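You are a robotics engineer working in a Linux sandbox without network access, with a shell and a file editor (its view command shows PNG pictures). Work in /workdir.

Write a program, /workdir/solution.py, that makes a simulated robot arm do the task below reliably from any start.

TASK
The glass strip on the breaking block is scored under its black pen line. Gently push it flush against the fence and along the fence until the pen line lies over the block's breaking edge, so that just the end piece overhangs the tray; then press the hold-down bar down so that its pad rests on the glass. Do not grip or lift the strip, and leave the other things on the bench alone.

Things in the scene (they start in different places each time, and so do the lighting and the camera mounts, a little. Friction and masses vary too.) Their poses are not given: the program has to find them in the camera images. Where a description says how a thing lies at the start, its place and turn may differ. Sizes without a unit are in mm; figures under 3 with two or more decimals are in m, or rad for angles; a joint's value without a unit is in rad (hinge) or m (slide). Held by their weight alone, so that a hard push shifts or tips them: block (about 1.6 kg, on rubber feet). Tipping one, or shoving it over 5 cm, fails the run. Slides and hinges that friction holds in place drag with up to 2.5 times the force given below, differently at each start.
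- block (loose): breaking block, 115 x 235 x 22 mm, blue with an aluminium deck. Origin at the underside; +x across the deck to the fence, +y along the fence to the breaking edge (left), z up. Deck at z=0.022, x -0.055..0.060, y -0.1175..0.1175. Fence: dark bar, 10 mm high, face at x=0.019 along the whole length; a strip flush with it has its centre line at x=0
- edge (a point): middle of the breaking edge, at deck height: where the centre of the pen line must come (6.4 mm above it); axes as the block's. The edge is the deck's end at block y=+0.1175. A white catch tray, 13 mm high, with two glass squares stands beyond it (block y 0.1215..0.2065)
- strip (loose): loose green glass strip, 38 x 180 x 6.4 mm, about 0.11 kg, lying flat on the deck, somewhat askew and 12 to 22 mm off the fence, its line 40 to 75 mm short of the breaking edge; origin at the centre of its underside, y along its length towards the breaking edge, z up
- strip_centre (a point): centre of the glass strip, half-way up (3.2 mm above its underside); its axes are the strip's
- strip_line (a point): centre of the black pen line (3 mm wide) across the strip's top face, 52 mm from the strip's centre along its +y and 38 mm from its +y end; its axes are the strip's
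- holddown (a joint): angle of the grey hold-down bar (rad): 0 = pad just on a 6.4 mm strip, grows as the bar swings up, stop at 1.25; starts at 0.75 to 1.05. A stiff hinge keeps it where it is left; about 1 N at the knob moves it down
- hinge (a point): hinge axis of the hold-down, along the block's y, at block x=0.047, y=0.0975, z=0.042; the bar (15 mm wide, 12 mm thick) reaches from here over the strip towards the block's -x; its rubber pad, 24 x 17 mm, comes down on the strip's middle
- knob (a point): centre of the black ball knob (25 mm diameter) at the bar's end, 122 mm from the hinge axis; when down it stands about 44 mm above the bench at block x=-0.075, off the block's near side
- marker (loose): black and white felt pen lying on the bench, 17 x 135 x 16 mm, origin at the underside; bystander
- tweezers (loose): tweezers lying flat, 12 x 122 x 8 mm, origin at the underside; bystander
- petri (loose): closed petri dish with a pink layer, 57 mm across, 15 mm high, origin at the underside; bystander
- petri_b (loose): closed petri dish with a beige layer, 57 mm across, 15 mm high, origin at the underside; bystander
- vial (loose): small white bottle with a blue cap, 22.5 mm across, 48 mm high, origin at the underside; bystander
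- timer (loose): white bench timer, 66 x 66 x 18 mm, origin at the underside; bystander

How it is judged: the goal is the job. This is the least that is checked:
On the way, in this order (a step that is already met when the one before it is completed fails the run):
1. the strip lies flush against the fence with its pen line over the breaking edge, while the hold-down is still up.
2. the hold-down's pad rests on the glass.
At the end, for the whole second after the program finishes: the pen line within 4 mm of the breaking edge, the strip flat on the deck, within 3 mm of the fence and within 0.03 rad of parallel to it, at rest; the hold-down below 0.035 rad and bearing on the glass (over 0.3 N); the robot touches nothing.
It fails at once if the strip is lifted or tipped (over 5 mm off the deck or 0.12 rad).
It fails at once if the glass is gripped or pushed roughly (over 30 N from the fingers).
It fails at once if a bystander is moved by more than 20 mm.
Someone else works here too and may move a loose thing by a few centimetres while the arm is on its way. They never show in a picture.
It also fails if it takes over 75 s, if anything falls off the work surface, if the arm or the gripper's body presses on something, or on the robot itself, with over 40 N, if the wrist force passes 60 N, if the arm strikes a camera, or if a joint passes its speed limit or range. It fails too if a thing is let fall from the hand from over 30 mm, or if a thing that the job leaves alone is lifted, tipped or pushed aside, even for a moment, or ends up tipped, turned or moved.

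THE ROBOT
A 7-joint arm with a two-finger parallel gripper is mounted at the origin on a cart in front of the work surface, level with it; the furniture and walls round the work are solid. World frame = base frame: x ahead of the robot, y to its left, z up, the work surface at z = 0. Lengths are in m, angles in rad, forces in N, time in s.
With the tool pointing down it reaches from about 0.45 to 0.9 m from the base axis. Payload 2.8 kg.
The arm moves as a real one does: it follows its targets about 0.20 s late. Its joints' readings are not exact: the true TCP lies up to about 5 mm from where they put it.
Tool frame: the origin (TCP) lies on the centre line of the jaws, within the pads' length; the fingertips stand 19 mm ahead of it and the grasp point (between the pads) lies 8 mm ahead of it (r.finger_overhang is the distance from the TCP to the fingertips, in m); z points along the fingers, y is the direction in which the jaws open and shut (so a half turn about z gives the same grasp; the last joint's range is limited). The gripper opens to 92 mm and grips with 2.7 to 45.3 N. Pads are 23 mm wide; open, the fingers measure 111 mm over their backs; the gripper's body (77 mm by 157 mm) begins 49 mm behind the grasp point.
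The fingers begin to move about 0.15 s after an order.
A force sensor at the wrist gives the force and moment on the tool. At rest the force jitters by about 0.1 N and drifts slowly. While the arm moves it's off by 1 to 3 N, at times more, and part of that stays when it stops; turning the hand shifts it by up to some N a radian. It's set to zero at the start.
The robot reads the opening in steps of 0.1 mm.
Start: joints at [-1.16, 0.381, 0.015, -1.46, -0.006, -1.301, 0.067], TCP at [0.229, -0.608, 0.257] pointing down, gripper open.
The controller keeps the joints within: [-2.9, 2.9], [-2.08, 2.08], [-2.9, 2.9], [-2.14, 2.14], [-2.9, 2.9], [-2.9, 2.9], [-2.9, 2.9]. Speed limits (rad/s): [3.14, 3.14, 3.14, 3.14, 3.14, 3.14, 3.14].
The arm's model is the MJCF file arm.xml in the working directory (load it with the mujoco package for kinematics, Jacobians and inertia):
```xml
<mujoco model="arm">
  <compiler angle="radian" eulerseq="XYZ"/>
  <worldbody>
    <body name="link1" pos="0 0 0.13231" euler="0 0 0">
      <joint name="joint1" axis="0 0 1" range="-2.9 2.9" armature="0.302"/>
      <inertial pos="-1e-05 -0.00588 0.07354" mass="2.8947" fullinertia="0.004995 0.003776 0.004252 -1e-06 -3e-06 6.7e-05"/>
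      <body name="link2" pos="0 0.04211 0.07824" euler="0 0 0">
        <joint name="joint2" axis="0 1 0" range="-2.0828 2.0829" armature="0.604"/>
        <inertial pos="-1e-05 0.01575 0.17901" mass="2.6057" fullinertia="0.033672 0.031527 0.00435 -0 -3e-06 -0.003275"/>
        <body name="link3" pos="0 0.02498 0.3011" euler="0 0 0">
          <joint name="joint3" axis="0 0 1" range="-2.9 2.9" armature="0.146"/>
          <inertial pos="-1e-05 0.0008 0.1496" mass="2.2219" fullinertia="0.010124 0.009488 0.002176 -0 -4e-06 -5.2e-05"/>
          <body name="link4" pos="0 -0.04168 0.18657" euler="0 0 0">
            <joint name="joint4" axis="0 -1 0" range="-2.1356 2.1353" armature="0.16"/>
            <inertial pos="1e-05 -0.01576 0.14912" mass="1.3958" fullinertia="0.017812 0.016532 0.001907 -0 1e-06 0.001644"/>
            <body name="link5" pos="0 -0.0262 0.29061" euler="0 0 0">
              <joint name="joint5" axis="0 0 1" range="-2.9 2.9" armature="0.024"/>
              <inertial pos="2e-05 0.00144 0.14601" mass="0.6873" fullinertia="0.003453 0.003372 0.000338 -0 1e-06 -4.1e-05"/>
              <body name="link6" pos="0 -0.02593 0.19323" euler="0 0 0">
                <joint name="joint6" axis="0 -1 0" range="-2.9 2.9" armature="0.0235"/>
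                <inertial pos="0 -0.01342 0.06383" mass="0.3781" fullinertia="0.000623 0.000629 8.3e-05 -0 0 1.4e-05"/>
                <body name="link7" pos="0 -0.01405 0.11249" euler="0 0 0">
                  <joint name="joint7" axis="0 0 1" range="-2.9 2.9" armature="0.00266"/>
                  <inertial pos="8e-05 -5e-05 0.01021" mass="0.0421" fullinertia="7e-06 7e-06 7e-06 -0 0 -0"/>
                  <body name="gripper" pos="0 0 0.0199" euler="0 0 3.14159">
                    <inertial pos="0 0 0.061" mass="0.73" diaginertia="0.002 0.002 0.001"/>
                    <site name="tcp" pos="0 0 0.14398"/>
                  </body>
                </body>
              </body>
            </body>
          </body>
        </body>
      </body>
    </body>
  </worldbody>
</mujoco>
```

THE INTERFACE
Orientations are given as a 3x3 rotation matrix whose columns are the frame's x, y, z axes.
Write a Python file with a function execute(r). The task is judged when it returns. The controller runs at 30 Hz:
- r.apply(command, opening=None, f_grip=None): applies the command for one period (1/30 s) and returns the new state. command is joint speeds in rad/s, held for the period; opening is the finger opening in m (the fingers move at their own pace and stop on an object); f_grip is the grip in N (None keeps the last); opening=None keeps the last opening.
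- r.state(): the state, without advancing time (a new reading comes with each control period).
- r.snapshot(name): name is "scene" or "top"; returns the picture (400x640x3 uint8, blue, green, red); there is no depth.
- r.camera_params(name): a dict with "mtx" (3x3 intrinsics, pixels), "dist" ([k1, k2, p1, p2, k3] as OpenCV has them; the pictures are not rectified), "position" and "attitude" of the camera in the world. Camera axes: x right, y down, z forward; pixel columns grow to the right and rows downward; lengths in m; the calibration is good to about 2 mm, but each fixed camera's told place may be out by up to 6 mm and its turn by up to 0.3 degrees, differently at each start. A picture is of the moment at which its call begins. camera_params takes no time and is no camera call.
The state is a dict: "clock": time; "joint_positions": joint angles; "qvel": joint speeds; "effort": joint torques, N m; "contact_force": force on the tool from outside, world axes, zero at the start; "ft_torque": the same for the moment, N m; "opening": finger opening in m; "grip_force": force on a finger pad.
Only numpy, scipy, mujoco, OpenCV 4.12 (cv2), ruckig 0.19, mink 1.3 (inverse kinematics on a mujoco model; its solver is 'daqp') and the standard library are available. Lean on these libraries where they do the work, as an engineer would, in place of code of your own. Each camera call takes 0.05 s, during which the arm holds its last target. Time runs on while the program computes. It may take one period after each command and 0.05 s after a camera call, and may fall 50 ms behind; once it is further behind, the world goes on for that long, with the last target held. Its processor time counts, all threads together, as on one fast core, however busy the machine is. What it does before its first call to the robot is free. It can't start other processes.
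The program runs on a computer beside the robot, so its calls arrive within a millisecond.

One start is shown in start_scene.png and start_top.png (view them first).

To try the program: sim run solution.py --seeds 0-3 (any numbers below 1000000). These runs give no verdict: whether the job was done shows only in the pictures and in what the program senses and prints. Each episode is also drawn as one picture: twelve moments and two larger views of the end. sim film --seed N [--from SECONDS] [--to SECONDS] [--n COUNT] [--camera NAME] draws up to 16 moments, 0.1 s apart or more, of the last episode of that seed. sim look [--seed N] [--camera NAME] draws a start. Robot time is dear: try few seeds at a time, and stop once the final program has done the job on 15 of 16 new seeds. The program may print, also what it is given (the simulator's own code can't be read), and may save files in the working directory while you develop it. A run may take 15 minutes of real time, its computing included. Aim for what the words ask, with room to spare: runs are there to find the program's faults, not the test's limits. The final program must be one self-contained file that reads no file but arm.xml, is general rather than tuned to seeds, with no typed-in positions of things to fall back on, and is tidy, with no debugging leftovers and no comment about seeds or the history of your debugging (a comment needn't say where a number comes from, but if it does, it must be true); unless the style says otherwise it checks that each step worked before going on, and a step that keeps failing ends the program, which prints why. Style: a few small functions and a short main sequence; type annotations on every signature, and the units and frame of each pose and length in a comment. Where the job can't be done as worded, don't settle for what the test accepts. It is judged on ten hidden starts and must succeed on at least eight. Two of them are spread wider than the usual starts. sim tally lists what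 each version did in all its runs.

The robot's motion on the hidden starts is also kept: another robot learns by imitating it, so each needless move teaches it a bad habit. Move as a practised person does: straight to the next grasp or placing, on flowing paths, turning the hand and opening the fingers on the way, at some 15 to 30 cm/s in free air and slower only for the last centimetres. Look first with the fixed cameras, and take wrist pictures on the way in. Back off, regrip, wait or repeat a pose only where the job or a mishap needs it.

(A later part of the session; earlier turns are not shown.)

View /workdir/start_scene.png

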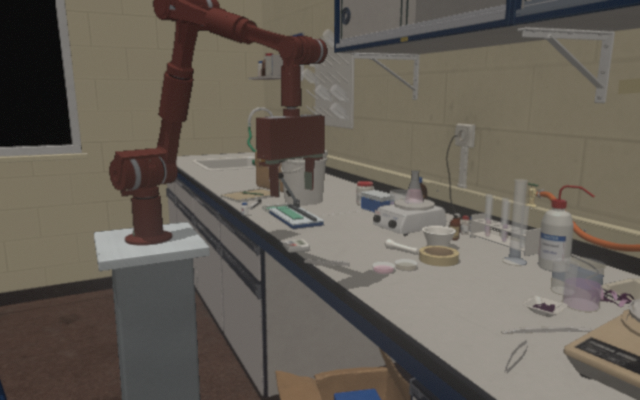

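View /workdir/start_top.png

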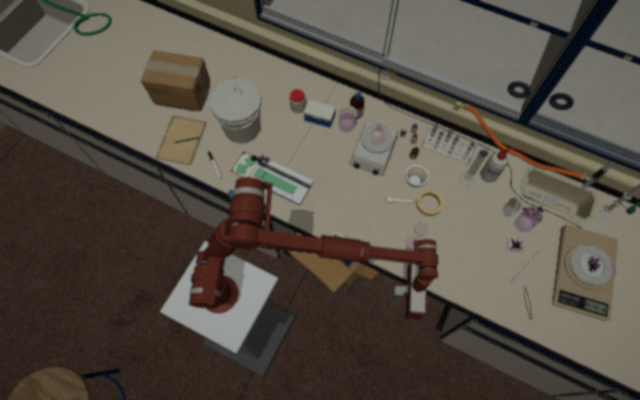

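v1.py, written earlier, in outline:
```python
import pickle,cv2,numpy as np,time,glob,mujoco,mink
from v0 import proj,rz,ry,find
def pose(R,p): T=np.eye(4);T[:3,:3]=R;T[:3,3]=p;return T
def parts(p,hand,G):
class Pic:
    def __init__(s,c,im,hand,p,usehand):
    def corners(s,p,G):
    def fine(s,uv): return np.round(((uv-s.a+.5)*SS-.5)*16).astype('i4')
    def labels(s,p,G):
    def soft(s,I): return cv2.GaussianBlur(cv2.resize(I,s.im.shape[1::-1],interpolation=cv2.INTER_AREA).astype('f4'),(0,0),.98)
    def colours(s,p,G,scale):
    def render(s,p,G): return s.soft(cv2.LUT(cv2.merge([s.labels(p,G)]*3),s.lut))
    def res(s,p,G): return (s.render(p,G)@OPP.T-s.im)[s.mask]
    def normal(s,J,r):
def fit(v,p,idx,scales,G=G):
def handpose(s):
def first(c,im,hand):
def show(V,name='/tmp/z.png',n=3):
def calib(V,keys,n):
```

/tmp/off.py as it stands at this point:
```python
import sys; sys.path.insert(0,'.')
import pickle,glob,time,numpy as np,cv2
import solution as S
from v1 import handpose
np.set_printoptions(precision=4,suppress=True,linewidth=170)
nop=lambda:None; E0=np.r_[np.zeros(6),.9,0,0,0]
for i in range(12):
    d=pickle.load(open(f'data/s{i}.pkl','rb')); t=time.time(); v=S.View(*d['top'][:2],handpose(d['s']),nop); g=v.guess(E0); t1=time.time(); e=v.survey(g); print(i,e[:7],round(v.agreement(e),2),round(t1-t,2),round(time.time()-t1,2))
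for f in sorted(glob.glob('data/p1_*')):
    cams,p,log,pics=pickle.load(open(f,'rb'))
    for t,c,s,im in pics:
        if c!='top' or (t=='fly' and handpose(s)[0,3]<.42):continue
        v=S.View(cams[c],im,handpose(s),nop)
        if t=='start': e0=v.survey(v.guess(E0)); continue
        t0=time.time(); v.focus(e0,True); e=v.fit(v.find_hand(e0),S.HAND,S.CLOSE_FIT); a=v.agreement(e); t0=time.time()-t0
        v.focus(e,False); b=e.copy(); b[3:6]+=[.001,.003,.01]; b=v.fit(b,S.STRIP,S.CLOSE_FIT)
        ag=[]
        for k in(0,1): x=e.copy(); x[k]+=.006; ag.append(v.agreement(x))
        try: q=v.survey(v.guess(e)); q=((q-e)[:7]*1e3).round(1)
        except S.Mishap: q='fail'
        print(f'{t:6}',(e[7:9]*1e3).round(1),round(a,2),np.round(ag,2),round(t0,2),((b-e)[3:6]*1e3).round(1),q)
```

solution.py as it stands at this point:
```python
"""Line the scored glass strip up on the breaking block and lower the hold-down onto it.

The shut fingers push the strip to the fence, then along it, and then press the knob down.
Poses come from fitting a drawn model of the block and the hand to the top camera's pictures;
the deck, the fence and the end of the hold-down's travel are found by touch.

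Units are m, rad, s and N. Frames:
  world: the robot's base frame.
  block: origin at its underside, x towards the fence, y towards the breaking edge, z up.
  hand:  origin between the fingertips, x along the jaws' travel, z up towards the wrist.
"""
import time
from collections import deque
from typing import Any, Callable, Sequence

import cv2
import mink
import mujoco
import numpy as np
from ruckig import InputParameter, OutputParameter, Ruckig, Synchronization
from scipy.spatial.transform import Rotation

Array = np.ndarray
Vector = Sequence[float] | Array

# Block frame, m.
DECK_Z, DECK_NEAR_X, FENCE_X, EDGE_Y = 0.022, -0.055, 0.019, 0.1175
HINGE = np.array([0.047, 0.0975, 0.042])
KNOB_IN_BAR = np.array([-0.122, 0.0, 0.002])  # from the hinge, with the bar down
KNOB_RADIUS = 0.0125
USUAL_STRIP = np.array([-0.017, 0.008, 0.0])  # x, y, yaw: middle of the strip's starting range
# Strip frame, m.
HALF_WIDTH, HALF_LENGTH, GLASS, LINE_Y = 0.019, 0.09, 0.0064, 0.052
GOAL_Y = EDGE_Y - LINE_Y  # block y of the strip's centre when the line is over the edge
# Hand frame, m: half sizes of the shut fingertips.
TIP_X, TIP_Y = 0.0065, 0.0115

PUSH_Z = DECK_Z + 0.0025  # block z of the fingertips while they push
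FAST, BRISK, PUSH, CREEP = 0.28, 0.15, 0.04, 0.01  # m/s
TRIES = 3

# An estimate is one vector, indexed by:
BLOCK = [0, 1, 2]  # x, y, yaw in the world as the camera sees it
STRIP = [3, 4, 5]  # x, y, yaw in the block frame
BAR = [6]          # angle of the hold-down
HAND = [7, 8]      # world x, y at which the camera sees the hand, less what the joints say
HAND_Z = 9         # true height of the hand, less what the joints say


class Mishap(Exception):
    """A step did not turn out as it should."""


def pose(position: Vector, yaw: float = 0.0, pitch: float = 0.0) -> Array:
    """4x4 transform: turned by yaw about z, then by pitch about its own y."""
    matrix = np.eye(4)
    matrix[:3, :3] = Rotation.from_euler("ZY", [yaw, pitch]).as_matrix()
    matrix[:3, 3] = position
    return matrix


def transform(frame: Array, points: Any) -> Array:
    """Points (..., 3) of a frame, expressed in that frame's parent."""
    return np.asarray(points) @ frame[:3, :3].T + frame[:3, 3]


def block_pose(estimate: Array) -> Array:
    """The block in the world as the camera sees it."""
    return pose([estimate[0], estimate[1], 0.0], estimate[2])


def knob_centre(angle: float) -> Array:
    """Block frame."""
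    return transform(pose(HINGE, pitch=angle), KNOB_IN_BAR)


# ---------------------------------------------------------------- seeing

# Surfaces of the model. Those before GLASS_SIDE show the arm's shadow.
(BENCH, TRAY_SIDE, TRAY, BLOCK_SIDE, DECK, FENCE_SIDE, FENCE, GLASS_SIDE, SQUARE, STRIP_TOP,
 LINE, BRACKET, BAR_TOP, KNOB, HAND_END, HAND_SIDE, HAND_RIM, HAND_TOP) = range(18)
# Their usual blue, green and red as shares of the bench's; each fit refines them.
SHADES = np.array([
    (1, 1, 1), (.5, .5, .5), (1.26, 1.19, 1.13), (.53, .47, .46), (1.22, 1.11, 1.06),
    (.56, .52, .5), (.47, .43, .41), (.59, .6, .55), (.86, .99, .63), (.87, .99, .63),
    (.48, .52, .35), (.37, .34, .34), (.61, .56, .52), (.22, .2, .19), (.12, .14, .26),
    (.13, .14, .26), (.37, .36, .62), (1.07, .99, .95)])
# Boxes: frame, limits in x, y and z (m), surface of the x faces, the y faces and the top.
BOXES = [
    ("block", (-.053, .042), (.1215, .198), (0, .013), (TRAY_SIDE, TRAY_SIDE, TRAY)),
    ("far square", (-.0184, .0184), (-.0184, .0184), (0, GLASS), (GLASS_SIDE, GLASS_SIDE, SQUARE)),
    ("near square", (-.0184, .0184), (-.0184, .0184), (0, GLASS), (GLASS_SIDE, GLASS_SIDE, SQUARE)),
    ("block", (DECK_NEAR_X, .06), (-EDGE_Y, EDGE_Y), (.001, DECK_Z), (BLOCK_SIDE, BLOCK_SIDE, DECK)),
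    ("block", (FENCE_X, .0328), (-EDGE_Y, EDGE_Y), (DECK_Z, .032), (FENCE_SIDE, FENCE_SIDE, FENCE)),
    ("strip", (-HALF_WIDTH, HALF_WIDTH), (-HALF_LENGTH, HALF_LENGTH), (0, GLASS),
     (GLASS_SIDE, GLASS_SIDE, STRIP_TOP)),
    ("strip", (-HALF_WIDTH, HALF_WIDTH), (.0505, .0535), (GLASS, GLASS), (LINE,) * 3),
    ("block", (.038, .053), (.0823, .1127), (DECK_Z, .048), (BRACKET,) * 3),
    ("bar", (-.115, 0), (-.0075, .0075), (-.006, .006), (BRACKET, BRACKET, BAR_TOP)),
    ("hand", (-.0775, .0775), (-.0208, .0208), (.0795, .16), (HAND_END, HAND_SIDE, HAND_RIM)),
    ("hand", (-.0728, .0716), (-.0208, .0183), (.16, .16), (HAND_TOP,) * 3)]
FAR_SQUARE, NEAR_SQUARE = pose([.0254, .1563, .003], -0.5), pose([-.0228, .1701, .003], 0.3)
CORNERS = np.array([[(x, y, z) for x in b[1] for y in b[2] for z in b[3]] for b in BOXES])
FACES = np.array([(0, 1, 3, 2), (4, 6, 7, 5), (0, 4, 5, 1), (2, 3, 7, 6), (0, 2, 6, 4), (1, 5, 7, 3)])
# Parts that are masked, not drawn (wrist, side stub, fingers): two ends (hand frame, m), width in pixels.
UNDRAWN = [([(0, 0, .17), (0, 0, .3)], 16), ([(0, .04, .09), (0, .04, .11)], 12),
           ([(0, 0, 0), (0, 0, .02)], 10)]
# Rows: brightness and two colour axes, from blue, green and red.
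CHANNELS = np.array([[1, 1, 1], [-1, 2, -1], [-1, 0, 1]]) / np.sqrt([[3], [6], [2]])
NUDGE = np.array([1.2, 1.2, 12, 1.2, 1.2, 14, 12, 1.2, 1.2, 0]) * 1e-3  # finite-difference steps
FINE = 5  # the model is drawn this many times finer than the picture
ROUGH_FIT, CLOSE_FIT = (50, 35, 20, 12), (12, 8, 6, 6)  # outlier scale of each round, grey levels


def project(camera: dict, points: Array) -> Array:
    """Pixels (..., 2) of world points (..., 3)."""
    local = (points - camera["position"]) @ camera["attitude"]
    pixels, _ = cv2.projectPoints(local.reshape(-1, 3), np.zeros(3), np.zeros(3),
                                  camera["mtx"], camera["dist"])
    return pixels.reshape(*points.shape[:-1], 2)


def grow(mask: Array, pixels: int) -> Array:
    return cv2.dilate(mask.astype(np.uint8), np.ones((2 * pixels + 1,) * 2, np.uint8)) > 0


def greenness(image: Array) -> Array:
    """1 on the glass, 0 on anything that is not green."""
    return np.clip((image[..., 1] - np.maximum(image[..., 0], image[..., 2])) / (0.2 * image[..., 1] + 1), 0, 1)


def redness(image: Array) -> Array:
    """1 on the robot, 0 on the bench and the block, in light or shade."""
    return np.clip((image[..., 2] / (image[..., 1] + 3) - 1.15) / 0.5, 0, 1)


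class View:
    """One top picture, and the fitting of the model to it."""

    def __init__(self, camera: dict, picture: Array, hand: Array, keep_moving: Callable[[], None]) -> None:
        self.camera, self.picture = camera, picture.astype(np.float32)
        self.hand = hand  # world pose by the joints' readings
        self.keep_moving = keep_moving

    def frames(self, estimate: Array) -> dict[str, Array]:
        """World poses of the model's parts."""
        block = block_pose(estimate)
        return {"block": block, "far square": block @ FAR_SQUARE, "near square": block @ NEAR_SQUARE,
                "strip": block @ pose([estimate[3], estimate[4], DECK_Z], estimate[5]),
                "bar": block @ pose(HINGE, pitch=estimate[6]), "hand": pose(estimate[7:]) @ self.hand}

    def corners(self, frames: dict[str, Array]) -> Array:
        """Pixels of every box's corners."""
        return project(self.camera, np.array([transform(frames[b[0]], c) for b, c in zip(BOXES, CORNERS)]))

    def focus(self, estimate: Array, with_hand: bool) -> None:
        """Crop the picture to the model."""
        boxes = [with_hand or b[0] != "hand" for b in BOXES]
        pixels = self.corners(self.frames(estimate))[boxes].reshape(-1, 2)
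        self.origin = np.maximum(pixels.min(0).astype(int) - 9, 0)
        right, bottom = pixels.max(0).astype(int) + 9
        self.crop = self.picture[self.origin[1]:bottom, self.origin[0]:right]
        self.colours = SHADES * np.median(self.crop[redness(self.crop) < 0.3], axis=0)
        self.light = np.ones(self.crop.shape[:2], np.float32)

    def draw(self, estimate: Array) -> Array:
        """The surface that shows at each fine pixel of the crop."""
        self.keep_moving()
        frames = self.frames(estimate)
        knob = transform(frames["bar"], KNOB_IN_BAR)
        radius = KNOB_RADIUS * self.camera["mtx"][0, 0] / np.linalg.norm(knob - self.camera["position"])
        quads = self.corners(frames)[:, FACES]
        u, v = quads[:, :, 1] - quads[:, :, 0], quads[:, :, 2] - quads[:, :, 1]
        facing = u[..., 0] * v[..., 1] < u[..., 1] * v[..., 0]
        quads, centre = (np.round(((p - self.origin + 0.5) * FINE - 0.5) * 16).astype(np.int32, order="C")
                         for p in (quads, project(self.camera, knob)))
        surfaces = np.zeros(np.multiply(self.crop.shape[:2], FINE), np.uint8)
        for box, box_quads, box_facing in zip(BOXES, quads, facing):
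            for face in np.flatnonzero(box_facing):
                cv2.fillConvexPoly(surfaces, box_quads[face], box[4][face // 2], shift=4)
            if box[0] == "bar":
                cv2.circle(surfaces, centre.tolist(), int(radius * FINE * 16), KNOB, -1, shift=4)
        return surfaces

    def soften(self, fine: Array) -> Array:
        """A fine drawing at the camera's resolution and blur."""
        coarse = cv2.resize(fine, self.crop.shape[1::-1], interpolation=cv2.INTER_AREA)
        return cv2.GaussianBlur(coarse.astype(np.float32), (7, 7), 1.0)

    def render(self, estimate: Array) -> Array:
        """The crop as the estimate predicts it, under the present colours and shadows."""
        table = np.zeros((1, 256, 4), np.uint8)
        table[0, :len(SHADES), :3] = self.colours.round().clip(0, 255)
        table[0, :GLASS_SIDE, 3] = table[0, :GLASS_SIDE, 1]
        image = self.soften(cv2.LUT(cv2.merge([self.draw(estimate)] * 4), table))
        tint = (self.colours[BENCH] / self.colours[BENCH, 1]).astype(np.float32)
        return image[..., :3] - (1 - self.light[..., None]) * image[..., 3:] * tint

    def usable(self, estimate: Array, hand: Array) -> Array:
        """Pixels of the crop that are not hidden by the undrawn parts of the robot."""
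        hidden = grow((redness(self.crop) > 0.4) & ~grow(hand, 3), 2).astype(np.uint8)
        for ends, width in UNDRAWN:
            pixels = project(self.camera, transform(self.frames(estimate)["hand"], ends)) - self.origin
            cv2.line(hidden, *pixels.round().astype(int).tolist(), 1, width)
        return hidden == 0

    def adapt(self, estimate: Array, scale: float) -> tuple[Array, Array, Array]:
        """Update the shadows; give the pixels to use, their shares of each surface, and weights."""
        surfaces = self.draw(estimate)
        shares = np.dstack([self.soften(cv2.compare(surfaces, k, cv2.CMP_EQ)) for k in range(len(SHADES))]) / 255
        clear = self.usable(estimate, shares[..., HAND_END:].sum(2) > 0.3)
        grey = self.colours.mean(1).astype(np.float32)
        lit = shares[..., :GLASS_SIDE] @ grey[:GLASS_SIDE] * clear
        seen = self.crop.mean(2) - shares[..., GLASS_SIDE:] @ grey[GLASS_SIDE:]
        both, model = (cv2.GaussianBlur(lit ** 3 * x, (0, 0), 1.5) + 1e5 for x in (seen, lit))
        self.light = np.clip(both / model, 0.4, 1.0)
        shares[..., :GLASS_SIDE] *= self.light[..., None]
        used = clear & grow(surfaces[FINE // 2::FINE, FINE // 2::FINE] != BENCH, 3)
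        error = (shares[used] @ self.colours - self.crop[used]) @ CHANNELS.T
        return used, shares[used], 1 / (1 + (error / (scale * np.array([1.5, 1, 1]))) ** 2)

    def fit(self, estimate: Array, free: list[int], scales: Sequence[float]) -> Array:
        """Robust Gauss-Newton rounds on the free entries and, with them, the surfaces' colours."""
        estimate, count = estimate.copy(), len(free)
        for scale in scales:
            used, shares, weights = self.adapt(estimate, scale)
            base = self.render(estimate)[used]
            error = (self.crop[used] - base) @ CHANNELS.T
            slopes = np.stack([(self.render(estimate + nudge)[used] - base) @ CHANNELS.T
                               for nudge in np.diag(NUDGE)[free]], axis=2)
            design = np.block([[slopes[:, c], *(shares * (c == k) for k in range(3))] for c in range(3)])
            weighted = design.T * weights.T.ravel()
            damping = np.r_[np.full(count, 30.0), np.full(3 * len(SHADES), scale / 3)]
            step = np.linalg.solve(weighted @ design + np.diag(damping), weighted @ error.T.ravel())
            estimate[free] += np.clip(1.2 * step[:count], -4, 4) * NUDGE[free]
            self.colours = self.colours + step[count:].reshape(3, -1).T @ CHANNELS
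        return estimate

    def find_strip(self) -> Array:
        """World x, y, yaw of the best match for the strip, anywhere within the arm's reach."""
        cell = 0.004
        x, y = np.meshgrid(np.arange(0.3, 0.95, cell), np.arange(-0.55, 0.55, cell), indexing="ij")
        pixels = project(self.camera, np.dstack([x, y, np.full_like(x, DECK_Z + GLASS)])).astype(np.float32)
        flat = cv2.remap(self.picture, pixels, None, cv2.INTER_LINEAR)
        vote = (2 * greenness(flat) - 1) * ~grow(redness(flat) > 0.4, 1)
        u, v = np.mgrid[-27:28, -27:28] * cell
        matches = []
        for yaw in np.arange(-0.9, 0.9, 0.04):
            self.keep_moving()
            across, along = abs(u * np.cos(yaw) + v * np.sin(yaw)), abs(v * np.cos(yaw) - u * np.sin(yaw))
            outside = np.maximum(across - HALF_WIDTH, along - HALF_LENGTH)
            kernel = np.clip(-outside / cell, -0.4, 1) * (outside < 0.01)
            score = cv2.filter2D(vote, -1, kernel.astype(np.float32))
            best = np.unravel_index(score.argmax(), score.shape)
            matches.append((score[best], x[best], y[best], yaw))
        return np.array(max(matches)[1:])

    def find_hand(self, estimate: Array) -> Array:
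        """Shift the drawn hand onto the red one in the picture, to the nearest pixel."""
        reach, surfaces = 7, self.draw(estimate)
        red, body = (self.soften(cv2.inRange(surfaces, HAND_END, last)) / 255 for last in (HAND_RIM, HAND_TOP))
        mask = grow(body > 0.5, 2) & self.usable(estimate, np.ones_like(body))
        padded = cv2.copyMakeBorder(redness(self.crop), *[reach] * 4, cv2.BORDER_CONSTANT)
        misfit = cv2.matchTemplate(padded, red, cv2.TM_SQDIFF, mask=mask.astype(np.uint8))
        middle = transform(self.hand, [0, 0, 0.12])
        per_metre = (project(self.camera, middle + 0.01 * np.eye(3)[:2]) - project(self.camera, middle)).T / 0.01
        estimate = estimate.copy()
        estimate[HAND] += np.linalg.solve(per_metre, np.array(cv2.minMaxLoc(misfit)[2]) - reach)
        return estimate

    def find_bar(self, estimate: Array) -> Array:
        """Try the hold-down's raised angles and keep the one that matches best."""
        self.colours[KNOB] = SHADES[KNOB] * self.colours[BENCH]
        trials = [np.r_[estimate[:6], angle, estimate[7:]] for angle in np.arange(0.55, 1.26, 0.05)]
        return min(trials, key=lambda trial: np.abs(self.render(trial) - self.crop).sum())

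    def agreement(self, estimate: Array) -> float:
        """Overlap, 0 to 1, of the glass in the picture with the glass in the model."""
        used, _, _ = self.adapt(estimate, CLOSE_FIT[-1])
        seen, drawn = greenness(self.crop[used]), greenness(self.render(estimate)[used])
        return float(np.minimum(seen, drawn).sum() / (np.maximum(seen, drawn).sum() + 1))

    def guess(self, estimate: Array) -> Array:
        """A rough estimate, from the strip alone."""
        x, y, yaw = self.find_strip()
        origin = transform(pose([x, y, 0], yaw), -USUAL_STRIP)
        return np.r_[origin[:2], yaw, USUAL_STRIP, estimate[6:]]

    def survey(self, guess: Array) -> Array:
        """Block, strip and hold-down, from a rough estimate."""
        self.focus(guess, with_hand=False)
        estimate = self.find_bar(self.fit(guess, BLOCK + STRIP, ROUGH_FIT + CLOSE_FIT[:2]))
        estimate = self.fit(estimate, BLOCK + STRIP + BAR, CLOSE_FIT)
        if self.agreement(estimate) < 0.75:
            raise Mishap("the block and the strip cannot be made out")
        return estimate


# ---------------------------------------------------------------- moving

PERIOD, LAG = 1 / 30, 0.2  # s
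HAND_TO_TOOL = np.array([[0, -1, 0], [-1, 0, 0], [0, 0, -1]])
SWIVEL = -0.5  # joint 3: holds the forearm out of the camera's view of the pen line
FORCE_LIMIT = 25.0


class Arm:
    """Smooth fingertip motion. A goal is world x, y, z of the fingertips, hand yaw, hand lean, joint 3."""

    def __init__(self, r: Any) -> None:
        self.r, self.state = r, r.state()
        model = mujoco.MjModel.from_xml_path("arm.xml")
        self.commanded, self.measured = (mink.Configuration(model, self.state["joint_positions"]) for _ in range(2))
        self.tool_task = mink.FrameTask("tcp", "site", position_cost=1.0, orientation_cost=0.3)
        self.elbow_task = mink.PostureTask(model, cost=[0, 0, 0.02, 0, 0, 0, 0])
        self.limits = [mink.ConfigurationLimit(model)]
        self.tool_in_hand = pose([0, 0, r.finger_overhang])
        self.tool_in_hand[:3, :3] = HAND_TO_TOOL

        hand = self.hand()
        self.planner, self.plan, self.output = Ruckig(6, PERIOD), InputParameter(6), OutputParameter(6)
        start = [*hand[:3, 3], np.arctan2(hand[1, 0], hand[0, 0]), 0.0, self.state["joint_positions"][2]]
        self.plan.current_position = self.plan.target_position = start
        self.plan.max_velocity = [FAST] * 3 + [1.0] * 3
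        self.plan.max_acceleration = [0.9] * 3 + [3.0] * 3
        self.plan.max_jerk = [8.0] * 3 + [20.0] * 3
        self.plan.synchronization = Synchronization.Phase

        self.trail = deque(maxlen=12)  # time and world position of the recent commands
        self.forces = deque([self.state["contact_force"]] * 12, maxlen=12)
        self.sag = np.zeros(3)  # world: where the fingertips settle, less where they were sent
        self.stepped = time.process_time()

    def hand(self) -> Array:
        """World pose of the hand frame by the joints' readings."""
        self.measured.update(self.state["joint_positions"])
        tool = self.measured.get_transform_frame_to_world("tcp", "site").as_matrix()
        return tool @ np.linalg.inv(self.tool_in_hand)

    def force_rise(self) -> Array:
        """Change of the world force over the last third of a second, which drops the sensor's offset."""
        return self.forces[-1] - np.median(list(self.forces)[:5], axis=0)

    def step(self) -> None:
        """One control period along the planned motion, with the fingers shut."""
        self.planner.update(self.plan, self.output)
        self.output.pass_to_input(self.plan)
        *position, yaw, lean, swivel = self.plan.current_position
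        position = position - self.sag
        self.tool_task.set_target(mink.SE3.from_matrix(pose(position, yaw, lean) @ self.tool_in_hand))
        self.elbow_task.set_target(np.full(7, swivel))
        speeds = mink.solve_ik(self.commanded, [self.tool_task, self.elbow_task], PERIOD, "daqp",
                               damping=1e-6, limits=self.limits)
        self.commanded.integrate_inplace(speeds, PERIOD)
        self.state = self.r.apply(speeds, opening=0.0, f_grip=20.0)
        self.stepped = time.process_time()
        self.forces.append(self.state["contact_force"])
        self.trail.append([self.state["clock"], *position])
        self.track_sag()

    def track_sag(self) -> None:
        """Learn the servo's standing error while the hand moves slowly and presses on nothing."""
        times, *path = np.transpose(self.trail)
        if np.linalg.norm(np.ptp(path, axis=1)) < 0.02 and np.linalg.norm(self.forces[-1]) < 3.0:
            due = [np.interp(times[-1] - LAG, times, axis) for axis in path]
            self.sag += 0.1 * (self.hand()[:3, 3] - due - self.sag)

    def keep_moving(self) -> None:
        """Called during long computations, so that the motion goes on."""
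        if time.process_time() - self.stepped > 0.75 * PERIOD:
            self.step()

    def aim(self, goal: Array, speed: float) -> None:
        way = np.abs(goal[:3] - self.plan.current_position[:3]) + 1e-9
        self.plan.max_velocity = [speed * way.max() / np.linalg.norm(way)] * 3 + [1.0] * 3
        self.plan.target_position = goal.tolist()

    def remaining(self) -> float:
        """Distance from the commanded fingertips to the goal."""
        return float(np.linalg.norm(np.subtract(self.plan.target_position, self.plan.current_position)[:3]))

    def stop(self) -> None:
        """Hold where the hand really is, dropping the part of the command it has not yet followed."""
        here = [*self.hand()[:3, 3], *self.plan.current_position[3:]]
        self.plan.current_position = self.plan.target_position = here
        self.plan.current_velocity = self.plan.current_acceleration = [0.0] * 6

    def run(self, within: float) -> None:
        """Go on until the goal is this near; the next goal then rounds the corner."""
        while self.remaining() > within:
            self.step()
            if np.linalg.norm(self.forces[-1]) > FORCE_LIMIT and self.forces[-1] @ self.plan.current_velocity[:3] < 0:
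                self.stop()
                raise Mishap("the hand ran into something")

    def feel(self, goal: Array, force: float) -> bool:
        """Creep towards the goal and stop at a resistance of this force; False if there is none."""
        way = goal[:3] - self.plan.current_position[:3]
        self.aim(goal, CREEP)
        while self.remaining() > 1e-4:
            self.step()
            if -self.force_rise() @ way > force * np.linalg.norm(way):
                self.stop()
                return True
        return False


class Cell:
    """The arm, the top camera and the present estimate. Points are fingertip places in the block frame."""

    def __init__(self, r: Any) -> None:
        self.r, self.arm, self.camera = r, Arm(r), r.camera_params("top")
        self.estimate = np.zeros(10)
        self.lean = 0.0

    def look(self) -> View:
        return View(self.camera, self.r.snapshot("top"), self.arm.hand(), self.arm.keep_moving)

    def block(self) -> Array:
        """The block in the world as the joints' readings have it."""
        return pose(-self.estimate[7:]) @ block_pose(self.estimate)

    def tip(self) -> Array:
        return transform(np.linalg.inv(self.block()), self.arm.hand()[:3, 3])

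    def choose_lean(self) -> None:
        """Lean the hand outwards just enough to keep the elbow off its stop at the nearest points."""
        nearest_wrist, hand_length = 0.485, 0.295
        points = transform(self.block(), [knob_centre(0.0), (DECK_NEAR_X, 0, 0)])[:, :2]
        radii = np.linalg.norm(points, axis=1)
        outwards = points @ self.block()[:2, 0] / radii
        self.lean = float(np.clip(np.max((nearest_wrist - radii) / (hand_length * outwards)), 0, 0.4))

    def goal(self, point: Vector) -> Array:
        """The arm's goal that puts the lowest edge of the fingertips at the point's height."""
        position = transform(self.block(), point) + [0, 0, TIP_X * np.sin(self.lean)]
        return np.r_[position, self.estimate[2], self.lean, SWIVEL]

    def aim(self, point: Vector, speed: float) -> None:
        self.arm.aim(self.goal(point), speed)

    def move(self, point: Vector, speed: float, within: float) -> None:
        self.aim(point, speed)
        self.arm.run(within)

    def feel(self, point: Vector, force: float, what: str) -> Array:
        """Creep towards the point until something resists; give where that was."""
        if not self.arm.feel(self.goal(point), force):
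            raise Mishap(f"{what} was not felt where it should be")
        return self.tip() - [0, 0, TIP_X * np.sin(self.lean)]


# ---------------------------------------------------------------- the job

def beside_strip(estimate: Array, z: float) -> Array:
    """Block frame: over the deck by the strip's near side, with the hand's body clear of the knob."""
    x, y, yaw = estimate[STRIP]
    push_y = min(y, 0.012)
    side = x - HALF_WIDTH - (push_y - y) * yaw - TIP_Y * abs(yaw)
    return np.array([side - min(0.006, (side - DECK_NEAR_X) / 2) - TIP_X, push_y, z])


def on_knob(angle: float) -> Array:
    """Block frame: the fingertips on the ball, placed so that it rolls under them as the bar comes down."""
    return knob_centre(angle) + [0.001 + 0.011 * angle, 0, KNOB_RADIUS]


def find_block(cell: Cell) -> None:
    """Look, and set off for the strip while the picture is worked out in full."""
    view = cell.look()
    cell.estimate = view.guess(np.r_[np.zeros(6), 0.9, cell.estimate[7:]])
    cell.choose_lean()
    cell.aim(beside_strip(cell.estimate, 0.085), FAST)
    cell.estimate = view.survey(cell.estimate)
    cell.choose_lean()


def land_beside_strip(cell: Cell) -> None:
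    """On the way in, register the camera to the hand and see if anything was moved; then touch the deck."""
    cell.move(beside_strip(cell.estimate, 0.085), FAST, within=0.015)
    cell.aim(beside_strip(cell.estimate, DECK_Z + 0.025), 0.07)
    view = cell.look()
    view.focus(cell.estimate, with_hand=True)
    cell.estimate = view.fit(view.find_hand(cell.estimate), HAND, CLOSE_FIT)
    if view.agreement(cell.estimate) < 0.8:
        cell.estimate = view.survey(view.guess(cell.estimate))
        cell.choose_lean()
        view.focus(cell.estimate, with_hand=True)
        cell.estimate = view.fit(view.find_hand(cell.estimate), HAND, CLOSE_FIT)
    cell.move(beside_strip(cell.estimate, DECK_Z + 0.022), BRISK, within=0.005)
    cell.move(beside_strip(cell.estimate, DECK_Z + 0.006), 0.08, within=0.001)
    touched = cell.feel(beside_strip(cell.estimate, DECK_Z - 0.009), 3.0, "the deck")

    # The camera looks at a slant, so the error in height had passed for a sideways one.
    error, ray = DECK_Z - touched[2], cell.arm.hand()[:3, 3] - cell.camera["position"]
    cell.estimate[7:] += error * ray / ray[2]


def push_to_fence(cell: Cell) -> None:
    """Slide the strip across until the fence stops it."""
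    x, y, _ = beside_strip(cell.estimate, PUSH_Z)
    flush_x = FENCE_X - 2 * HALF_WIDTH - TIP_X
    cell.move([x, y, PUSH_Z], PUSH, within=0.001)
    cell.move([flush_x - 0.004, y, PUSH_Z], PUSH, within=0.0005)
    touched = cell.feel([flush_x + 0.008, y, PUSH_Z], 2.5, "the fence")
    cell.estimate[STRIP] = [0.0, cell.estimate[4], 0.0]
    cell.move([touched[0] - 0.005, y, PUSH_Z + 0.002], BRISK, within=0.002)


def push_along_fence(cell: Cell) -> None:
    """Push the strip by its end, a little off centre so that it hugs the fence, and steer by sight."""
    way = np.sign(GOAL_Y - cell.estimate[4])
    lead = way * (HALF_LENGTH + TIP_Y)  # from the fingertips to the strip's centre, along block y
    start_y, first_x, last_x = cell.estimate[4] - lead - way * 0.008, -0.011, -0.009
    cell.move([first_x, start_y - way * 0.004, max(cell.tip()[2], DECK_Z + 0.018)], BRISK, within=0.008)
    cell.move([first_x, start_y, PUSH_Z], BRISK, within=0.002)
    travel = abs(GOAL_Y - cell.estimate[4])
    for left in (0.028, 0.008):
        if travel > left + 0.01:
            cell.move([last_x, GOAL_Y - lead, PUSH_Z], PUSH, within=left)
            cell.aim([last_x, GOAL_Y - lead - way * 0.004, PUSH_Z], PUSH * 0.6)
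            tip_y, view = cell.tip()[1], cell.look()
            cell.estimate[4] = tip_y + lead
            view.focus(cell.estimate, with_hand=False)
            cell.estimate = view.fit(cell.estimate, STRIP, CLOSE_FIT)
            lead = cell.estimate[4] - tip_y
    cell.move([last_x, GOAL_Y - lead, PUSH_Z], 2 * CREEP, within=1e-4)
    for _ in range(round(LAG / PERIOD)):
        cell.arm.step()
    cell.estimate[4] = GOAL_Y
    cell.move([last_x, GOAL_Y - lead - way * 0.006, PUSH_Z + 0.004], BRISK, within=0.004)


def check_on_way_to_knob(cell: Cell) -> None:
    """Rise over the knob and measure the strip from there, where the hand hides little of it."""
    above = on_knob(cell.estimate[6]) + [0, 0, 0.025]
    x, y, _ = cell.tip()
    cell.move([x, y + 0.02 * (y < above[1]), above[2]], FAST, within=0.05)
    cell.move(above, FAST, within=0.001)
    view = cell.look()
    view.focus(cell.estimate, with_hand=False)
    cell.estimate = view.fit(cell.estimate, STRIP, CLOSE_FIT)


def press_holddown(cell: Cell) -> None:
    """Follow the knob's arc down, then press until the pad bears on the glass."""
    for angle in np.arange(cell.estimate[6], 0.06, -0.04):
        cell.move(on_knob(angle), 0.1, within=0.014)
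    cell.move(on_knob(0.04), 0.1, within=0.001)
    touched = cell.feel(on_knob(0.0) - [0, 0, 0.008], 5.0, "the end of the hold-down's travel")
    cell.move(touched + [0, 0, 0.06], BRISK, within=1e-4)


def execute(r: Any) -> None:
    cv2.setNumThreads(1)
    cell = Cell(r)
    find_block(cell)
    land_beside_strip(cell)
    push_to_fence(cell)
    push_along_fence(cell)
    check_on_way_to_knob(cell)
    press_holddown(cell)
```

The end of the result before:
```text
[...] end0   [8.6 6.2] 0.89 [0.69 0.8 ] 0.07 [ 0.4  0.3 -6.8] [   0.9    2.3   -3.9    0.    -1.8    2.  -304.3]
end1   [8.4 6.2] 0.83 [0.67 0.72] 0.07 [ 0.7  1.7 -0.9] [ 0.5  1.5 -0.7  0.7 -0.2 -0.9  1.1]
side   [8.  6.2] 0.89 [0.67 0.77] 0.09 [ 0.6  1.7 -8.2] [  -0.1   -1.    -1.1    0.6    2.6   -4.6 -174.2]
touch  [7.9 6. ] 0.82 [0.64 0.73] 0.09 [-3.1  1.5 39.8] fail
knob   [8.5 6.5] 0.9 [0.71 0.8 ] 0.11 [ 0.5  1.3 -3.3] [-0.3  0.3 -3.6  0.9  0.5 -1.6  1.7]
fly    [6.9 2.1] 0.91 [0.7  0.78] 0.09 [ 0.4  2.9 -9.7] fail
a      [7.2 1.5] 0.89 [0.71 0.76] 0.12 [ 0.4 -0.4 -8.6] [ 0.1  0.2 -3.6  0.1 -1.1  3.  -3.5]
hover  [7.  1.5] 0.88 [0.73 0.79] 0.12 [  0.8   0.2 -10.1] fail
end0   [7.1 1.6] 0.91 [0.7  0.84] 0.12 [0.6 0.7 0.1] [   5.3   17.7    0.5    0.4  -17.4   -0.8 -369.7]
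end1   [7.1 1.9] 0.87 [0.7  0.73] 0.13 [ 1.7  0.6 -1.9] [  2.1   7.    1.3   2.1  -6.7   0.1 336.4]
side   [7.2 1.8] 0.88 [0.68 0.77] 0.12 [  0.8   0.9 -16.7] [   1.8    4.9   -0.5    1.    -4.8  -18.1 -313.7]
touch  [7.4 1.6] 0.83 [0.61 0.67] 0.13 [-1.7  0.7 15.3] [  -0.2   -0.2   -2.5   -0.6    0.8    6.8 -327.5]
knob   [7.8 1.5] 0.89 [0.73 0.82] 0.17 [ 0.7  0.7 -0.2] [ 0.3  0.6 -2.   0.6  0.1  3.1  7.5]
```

```bash
cd /workdir; python - <<'E'
s=open('solution.py').read()
a=s.index("    def find_strip(");b=s.index("    def find_hand(")
s=s[:a]+'''    def find_glass(self, estimate: Array, pieces: set[int], yaws: Array) -> Array:
        """Move the estimate, as a rigid whole, to where its pieces of glass best match the picture."""
        cell, height = 0.004, DECK_Z + GLASS
        x, y = np.meshgrid(np.arange(0.3, 0.95, cell), np.arange(-0.6, 0.6, cell), indexing="ij")
        grid = np.dstack([x, y, np.full_like(x, height)])
        flat = cv2.remap(self.picture, project(self.camera, grid).astype(np.float32), None, cv2.INTER_LINEAR)
        vote = (2 * greenness(flat) - 1) * ~grow(redness(flat) > 0.4, 1)
        matches = []
        for yaw in yaws:
            self.keep_moving()
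            frames, eye = self.frames(np.r_[estimate[:2], yaw, estimate[3:]]), self.camera["position"]
            shape = np.zeros((101 * FINE,) * 2, np.uint8)
            for box, corners in zip(BOXES, CORNERS):
                if box[4][2] in pieces:
                    rays = transform(frames[box[0]], corners[FACES[-1]]) - eye
                    top = (eye + rays * (height - eye[2]) / rays[:, 2:])[:, :2] - estimate[:2]
                    cv2.fillConvexPoly(shape, ((top[:, ::-1] / cell + 50.5) * FINE).astype(np.int32), 255)
            shape = cv2.resize(shape, (101, 101), interpolation=cv2.INTER_AREA).astype(np.float32) / 255
            score = cv2.filter2D(vote, -1, 1.4 * shape - 0.4 * grow(shape > 0.5, 2))
            best = np.unravel_index(score.argmax(), score.shape)
            matches.append((score[best], x[best], y[best], yaw))
        return np.r_[max(matches)[1:], estimate[3:]]

'''+s[b:]
a=s.index("    def find_bar(");b=s.index("    def agreement(")
s=s[:a]+'''    def find_bar(self, estimate: Array) -> Array:
        """Try the hold-down's raised angles; where the arm hides the knob, lean to the higher, safer one."""
        self.colours[KNOB] = SHADES[KNOB] * self.colours[BENCH]
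        clear = redness(self.crop) < 0.4
        trials = [np.r_[estimate[:6], angle, estimate[7:]] for angle in np.arange(0.55, 1.26, 0.05)]
        return min(trials, key=lambda trial: np.abs(self.render(trial) - self.crop)[clear].sum() - 500 * trial[6])

'''+s[b:]
a=s.index("    def guess(");b=s.index("# ---------------------------------------------------------------- moving")
s=s[:a].rstrip()+"\n\n\n"+s[b:]
open('solution.py','w').write(s)
E
cat > /tmp/off.py <<'E'
import sys; sys.path.insert(0,'.')
import pickle,glob,time,numpy as np,cv2
import solution as S
from solution import *
from v1 import handpose
cv2.setNumThreads(1)
np.set_printoptions(precision=4,suppress=True,linewidth=170)
nop=lambda:None; E0=np.r_[np.zeros(3),USUAL_STRIP,.9,0,0,0]; rng=np.random.default_rng(0)
def first(v):
    t=time.time(); g=v.find_glass(E0,{STRIP_TOP},np.arange(-.9,.9,.06)); t1=time.time(); v.focus(g,False)
    e=v.fit(v.find_bar(v.fit(g,BLOCK+STRIP,ROUGH_FIT+CLOSE_FIT)),BLOCK+STRIP+BAR,CLOSE_FIT*2); return e,t1-t,time.time()-t1
for i in range(12):
    d=pickle.load(open(f'data/s{i}.pkl','rb')); v=S.View(*d['top'][:2],handpose(d['s']),nop); e,a,b=first(v)
    print(i,e[:7],round(v.agreement(e),2),round(a,2),round(b,2),((v.fit(e,BLOCK+STRIP+BAR,[6]*12)-e)[:7]*1e3).round(1))
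for f in sorted(glob.glob('data/p1_*')):
    cams,p,log,pics=pickle.load(open(f,'rb'))
    for t,c,s,im in pics:
        if c!='top' or (t=='fly' and handpose(s)[0,3]<.42):continue
        v=S.View(cams[c],im,handpose(s),nop)
        if t=='start': e0=first(v)[0]; continue
        for k in range(2):
            w=e0.copy(); w[:3]+=rng.uniform(-1,1,3)*[.04,.04,.2]
            v.focus(w,True); e=v.fit(v.find_hand(w),S.HAND,S.CLOSE_FIT); a=v.agreement(e); h=e[7:9]; t0=time.time()
            e=v.find_glass(e,{STRIP_TOP,SQUARE},e[2]+np.arange(-.36,.37,.03)); g=e-e0; v.focus(e,True); e=v.fit(e,BLOCK+HAND,ROUGH_FIT[2:]+CLOSE_FIT*2)
            print(f'{t:6}',(h*1e3).round(1),round(a,2),(g[:3]*1e3).round(),((e-e0)[[0,1,2,7,8]]*1e3).round(1),round(v.agreement(e),2),round(time.time()-t0,2))
E
OPENBLAS_NUM_THREADS=1 python /tmp/off.py
```

```text
0 [ 0.5506 -0.1348  0.265  -0.0197  0.0049 -0.0223  0.9112] 0.92 0.12 0.33 [-0.1  0.2 -0.1  0.  -0.3  0.1  8.1]
1 [ 0.5964 -0.1927 -0.2962 -0.0149  0.0229  0.0466  0.9204] 0.92 0.11 0.42 [-0.2 -0.1 -0.6  0.1  0.1  0.7  1.7]
2 [ 0.5883 -0.226   0.0502 -0.0225  0.0065 -0.0734  0.9663] 0.92 0.12 0.39 [-0.   0.1 -0.2  0.  -0.2 -0.1 -0.1]
3 [ 0.5835 -0.0621 -0.2503 -0.0171  0.016  -0.0889  0.8369] 0.91 0.11 0.39 [-0.  -0.1  0.1  0.   0.2 -1.6 -0.9]
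4 [ 0.501  -0.0168 -0.1352 -0.0224  0.0037 -0.0962  0.77  ] 0.89 0.11 0.39 [ 0.1  0.  -0.5  0.  -0.1 -0.6 -1.3]
5 [ 0.5826 -0.1792 -0.2596 -0.0169  0.0041 -0.0632  1.0035] 0.88 0.11 0.39 [ 0.   0.  -0.5  0.  -0.2  2.3 -0.3]
6 [ 0.5325 -0.1727  0.1582 -0.0143  0.0221  0.0849  0.761 ] 0.89 0.11 0.33 [ 0.  -0.   0.1  0.1  0.3  1.1  1.4]
7 [ 0.4991 -0.0477  0.1689 -0.0142  0.005  -0.0286  0.7936] 0.9 0.11 0.31 [ 0.  -0.   0.2  0.   0.   0.  -4.5]
8 [ 0.6465 -0.0412 -0.0758 -0.0121  0.0118 -0.0354  0.9468] 0.91 0.11 0.35 [ 0.1  0.   0.2 -0.1  0.2  0.  -0.1]
9 [ 0.4949 -0.0994 -0.1646 -0.0199  0.021   0.0623  0.9908] 0.88 0.11 0.39 [-0.  -0.   0.   0.1 -0.1  3.1  2.3]
10 [ 0.5197 -0.0133 -0.2868 -0.0204  0.0201 -0.0689  1.0427] 0.89 0.11 0.37 [-0.6 -2.5  1.9  0.2  3.1  0.5  6.3]
11 [ 0.5587 -0.2381 -0.2167 -0.0183 -0.0052  0.0685  0.8792] 0.95 0.11 0.36 [ 0.1  0.  -0.1 -0.1 -0.  -0.1 -3.1]
a      [-4.  10.9] 0.43 [ 1. -1. -4.] [-0.   0.1  0.1 -4.  10.8] 0.9 0.3
a      [-4.2 11. ] 0.14 [ 1. -1. 15.] [-0.   0.1  0.1 -4.  10.8] 0.9 0.3
hover  [-4.1 11.2] 0.48 [ 1. -1. 17.] [ 0.1  0.2  0.5 -4.  11.1] 0.9 0.28
hover  [-4.1 11.2] 0.29 [ 1. -1. 11.] [ 0.1  0.2  0.5 -4.  11.1] 0.91 0.28
end0   [-2.5 11.9] 0.28 [ -3.  -1. -28.] [ 0.2  0.2 -0.2 -3.8 11.5] 0.89 0.32
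end0   [-2.2 12.1] 0.42 [ -3.  -1. -13.] [ 0.2  0.3 -0.2 -3.7 11.5] 0.89 0.34
end1   [-4.7 10.9] 0.48 [-3. -1. -9.] [ 0.2  0.2 -0.7 -3.9 11.2] 0.9 0.32
end1   [-4.1 11. ] 0.24 [-3. -1. -1.] [ 0.2  0.2 -0.8 -3.9 11.2] 0.89 0.31
side   [-3.8 11.2] 0.44 [ 1. -1. 19.] [-0.1  0.6 -1.  -3.9 11.1] 0.92 0.3
side   [-3.6 11.5] 0.33 [ 1. -1.  0.] [-0.1  0.7 -0.7 -3.7 11.1] 0.91 0.29
touch  [-3.9 11.5] 0.56 [ 1. -1.  4.] [-0.2  0.7 -0.9 -3.8 11.6] 0.93 0.29
touch  [-3.9 11.5] 0.53 [ 1. -1. 14.] [-0.2  0.7 -0.8 -3.8 11.6] 0.93 0.29
knob   [-3.8 10.4] 0.44 [ 1. -1. -6.] [ 0.1 -0.  -0.2 -3.8 10.5] 0.91 0.34
knob   [-3.8 10.3] 0.59 [  1.  -1. -11.] [ 0.1 -0.  -0.2 -3.8 10.5] 0.92 0.34
fly    [8.2 5.5] 0.45 [  1.   2. -13.] [ 0.9  1.7 -1.6  8.   5.3] 0.88 0.29
fly    [8.1 5.4] 0.13 [  1.   2. -11.] [ 0.8  1.1 -2.8  8.   5.2] 0.88 0.28
a      [8.2 6.2] 0.23 [ 1.  2. -5.] [0.7 0.6 4.4 8.2 6.1] 0.87 0.29
a      [8.2 6.4] 0.35 [1. 2. 3.] [0.6 0.6 4.1 8.1 6.1] 0.89 0.3
hover  [8.  6.1] 0.53 [  1.   2. -20.] [0.8 0.7 3.1 8.  5.9] 0.89 0.29
hover  [8.5 6.2] 0.23 [1. 2. 1.] [0.8 0.8 3.5 7.9 6. ] 0.87 0.3
end0   [8.6 6.2] 0.46 [  1.   2. -14.] [ 0.8  1.7 -1.2  8.5  6. ] 0.89 0.28
end0   [8.5 6.3] 0.53 [  1.   2. -21.] [ 0.8  1.7 -2.8  8.5  6. ] 0.89 0.29
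end1   [8.5 6.1] 0.23 [1. 2. 6.] [0.8 1.5 0.4 8.5 6.2] 0.82 0.3
end1   [8.6 6.1] 0.12 [ 1.  2. -9.] [0.7 1.6 0.2 8.4 6.2] 0.83 0.29
side   [7.9 6.1] 0.17 [-3. -2. -0.] [ 0.4 -0.  -2.4  7.9  6. ] 0.85 0.28
side   [8.  6.1] 0.69 [ -3.  -2. -12.] [ 0.3 -0.4 -2.5  8.   6. ] 0.86 0.29
touch  [7.7 5.9] 0.17 [  1.   2. -17.] [-0.2 -0.4  0.1  7.9  6.1] 0.84 0.3
touch  [7.8 6. ] 0.6 [-3. -2. -6.] [-0.2 -0.4 -0.   7.9  6.1] 0.84 0.3
knob   [8.5 6.5] 0.42 [ 1.  2. -6.] [ 0.4  0.6 -0.5  8.6  6.6] 0.86 0.39
knob   [8.4 6.5] 0.13 [1. 2. 2.] [ 0.4  0.6 -0.6  8.5  6.6] 0.88 0.4
fly    [7.  2.9] 0.34 [ -0.   1. -14.] [0.4 0.1 1.4 6.9 2.1] 0.9 0.31
fly    [6.9 2.9] 0.34 [-0.  1.  3.] [ 0.4 -0.   1.6  6.9  2.2] 0.9 0.3
a      [7.5 1.4] 0.37 [-0.  1.  6.] [-0.1 -0.2 -2.9  6.9  1.6] 0.88 0.3
a      [7.1 1.5] 0.34 [ -0.   1. -17.] [-0.1 -0.1 -2.8  6.9  1.6] 0.89 0.29
hover  [7.1 1.6] 0.34 [-0.  1. -4.] [ 0.3  0.4 -3.2  7.   1.8] 0.89 0.3
hover  [7.2 1.6] 0.48 [-0.  1. -8.] [ 0.2  0.4 -3.2  7.   1.8] 0.89 0.31
end0   [8.  1.5] 0.42 [  4.  17. -44.] [ 5.5 19.   1.5  6.7  1.5] 0.9 0.3
end0   [7.9 1.6] 0.16 [  4.  17. -44.] [ 5.2 18.   0.9  6.8  1.5] 0.9 0.3
end1   [7.9 1.8] 0.46 [-0.  1. -8.] [ 0.5 -0.  -2.7  7.   1.8] 0.88 0.3
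end1   [8.1 1.7] 0.19 [-0.  1.  7.] [ 0.5 -0.3 -2.5  7.   1.8] 0.87 0.31
side   [7.2 1.5] 0.54 [ -0.   1. -24.] [ 0.3  0.3 -4.9  6.9  1.9] 0.88 0.3
side   [7.4 1.6] 0.45 [ -0.   1. -13.] [ 0.4  0.2 -5.4  7.   1.9] 0.89 0.3
touch  [7.6 1.5] 0.05 [ -4.   1. -30.] [-0.3 -0.4 -3.5  7.2  1.8] 0.83 0.31
touch  [7.6 1.2] 0.31 [-0.  1. -8.] [-0.2  0.  -2.   7.2  1.9] 0.84 0.31
knob   [8.  1.4] 0.31 [-0.  1.  5.] [ 0.5  0.6 -1.8  7.7  1.7] 0.89 0.38
knob   [7.9 1.4] 0.46 [-0.  1. -9.] [ 0.5  0.6 -1.8  7.7  1.8] 0.9 0.38
```

```bash
cd /workdir; cat > /tmp/off2.py <<'E'
exec(open('/tmp/off.py').read().split('for i in range(12)')[0])
for sched in [(50,35,20,12,12,8,6,6),(40,)*6+(20,)*4+(10,)*4,(25,)*10+(10,)*4]:
  print(sched)
  for i in (0,3,6,7,10):
    d=pickle.load(open(f'data/s{i}.pkl','rb')); v=S.View(*d['top'][:2],handpose(d['s']),nop); e,a,b=first(v); e=v.fit(e,BLOCK+STRIP+BAR,[8]*15); out=[]
    for k in range(6):
        off=np.array([(-1)**k*.008,(-1)**(k//2)*.026,(-1)**(k//3)*.14]); T=block_pose(e)@pose([e[3],e[4],0],e[5]); rel=e[3:6]+off; B=T@np.linalg.inv(pose([*rel[:2],0],rel[2]))
        g=np.r_[B[:2,3],np.arctan2(B[1,0],B[0,0]),rel,.9,0,0,0]; v.focus(g,False)
        q=v.fit(v.find_bar(v.fit(g,BLOCK+STRIP,sched)),BLOCK+STRIP+BAR,(8,)*6); out.append((q-e)[4]*1e3)
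    print(i,e[4].round(4),np.round(out,1))
E
OPENBLAS_NUM_THREADS=1 python /tmp/off2.py
```

```text
(50, 35, 20, 12, 12, 8, 6, 6)
0 0.0046 [ 14.4   3.5 -25.5 -32.9   6.1  12.5]
3 0.0158 [ 15.2  15.9 -19.6 -30.    6.1   1.1]
6 0.0225 [ 16.3  11.1 -21.5 -31.4   1.    2.7]
7 0.0049 [ 17.5  17.9 -18.  -26.5   0.2   0. ]
10 0.0231 [ 14.8  14.8 -24.  -26.5   7.7   2.6]
(40, 40, 40, 40, 40, 40, 20, 20, 20, 20, 10, 10, 10, 10)
0 0.0046 [  0.7   0.4 -28.1 -33.9   0.7   1.9]
3 0.0158 [  1.2   1.1 -18.8 -26.    0.9   0.6]
6 0.0225 [  2.1   0.3 -19.4 -29.9   0.3   0.4]
7 0.0049 [  7.9   1.3 -12.1 -24.   -0.2  -0. ]
10 0.0231 [  0.8   0.9 -23.1 -23.    1.2   0.8]
(25, 25, 25, 25, 25, 25, 25, 25, 25, 25, 10, 10, 10, 10)
0 0.0046 [  0.8   0.4 -28.4 -33.5   0.6   1. ]
3 0.0158 [  0.5   1.3 -18.2 -26.4   0.6   1. ]
6 0.0225 [  2.    0.6 -18.9 -28.    0.2   0.5]
7 0.0049 [  5.7   0.3  -9.2 -24.7   0.1   0.1]
10 0.0231 [  1.5   1.3 -24.4 -20.1   1.2   1.1]
```

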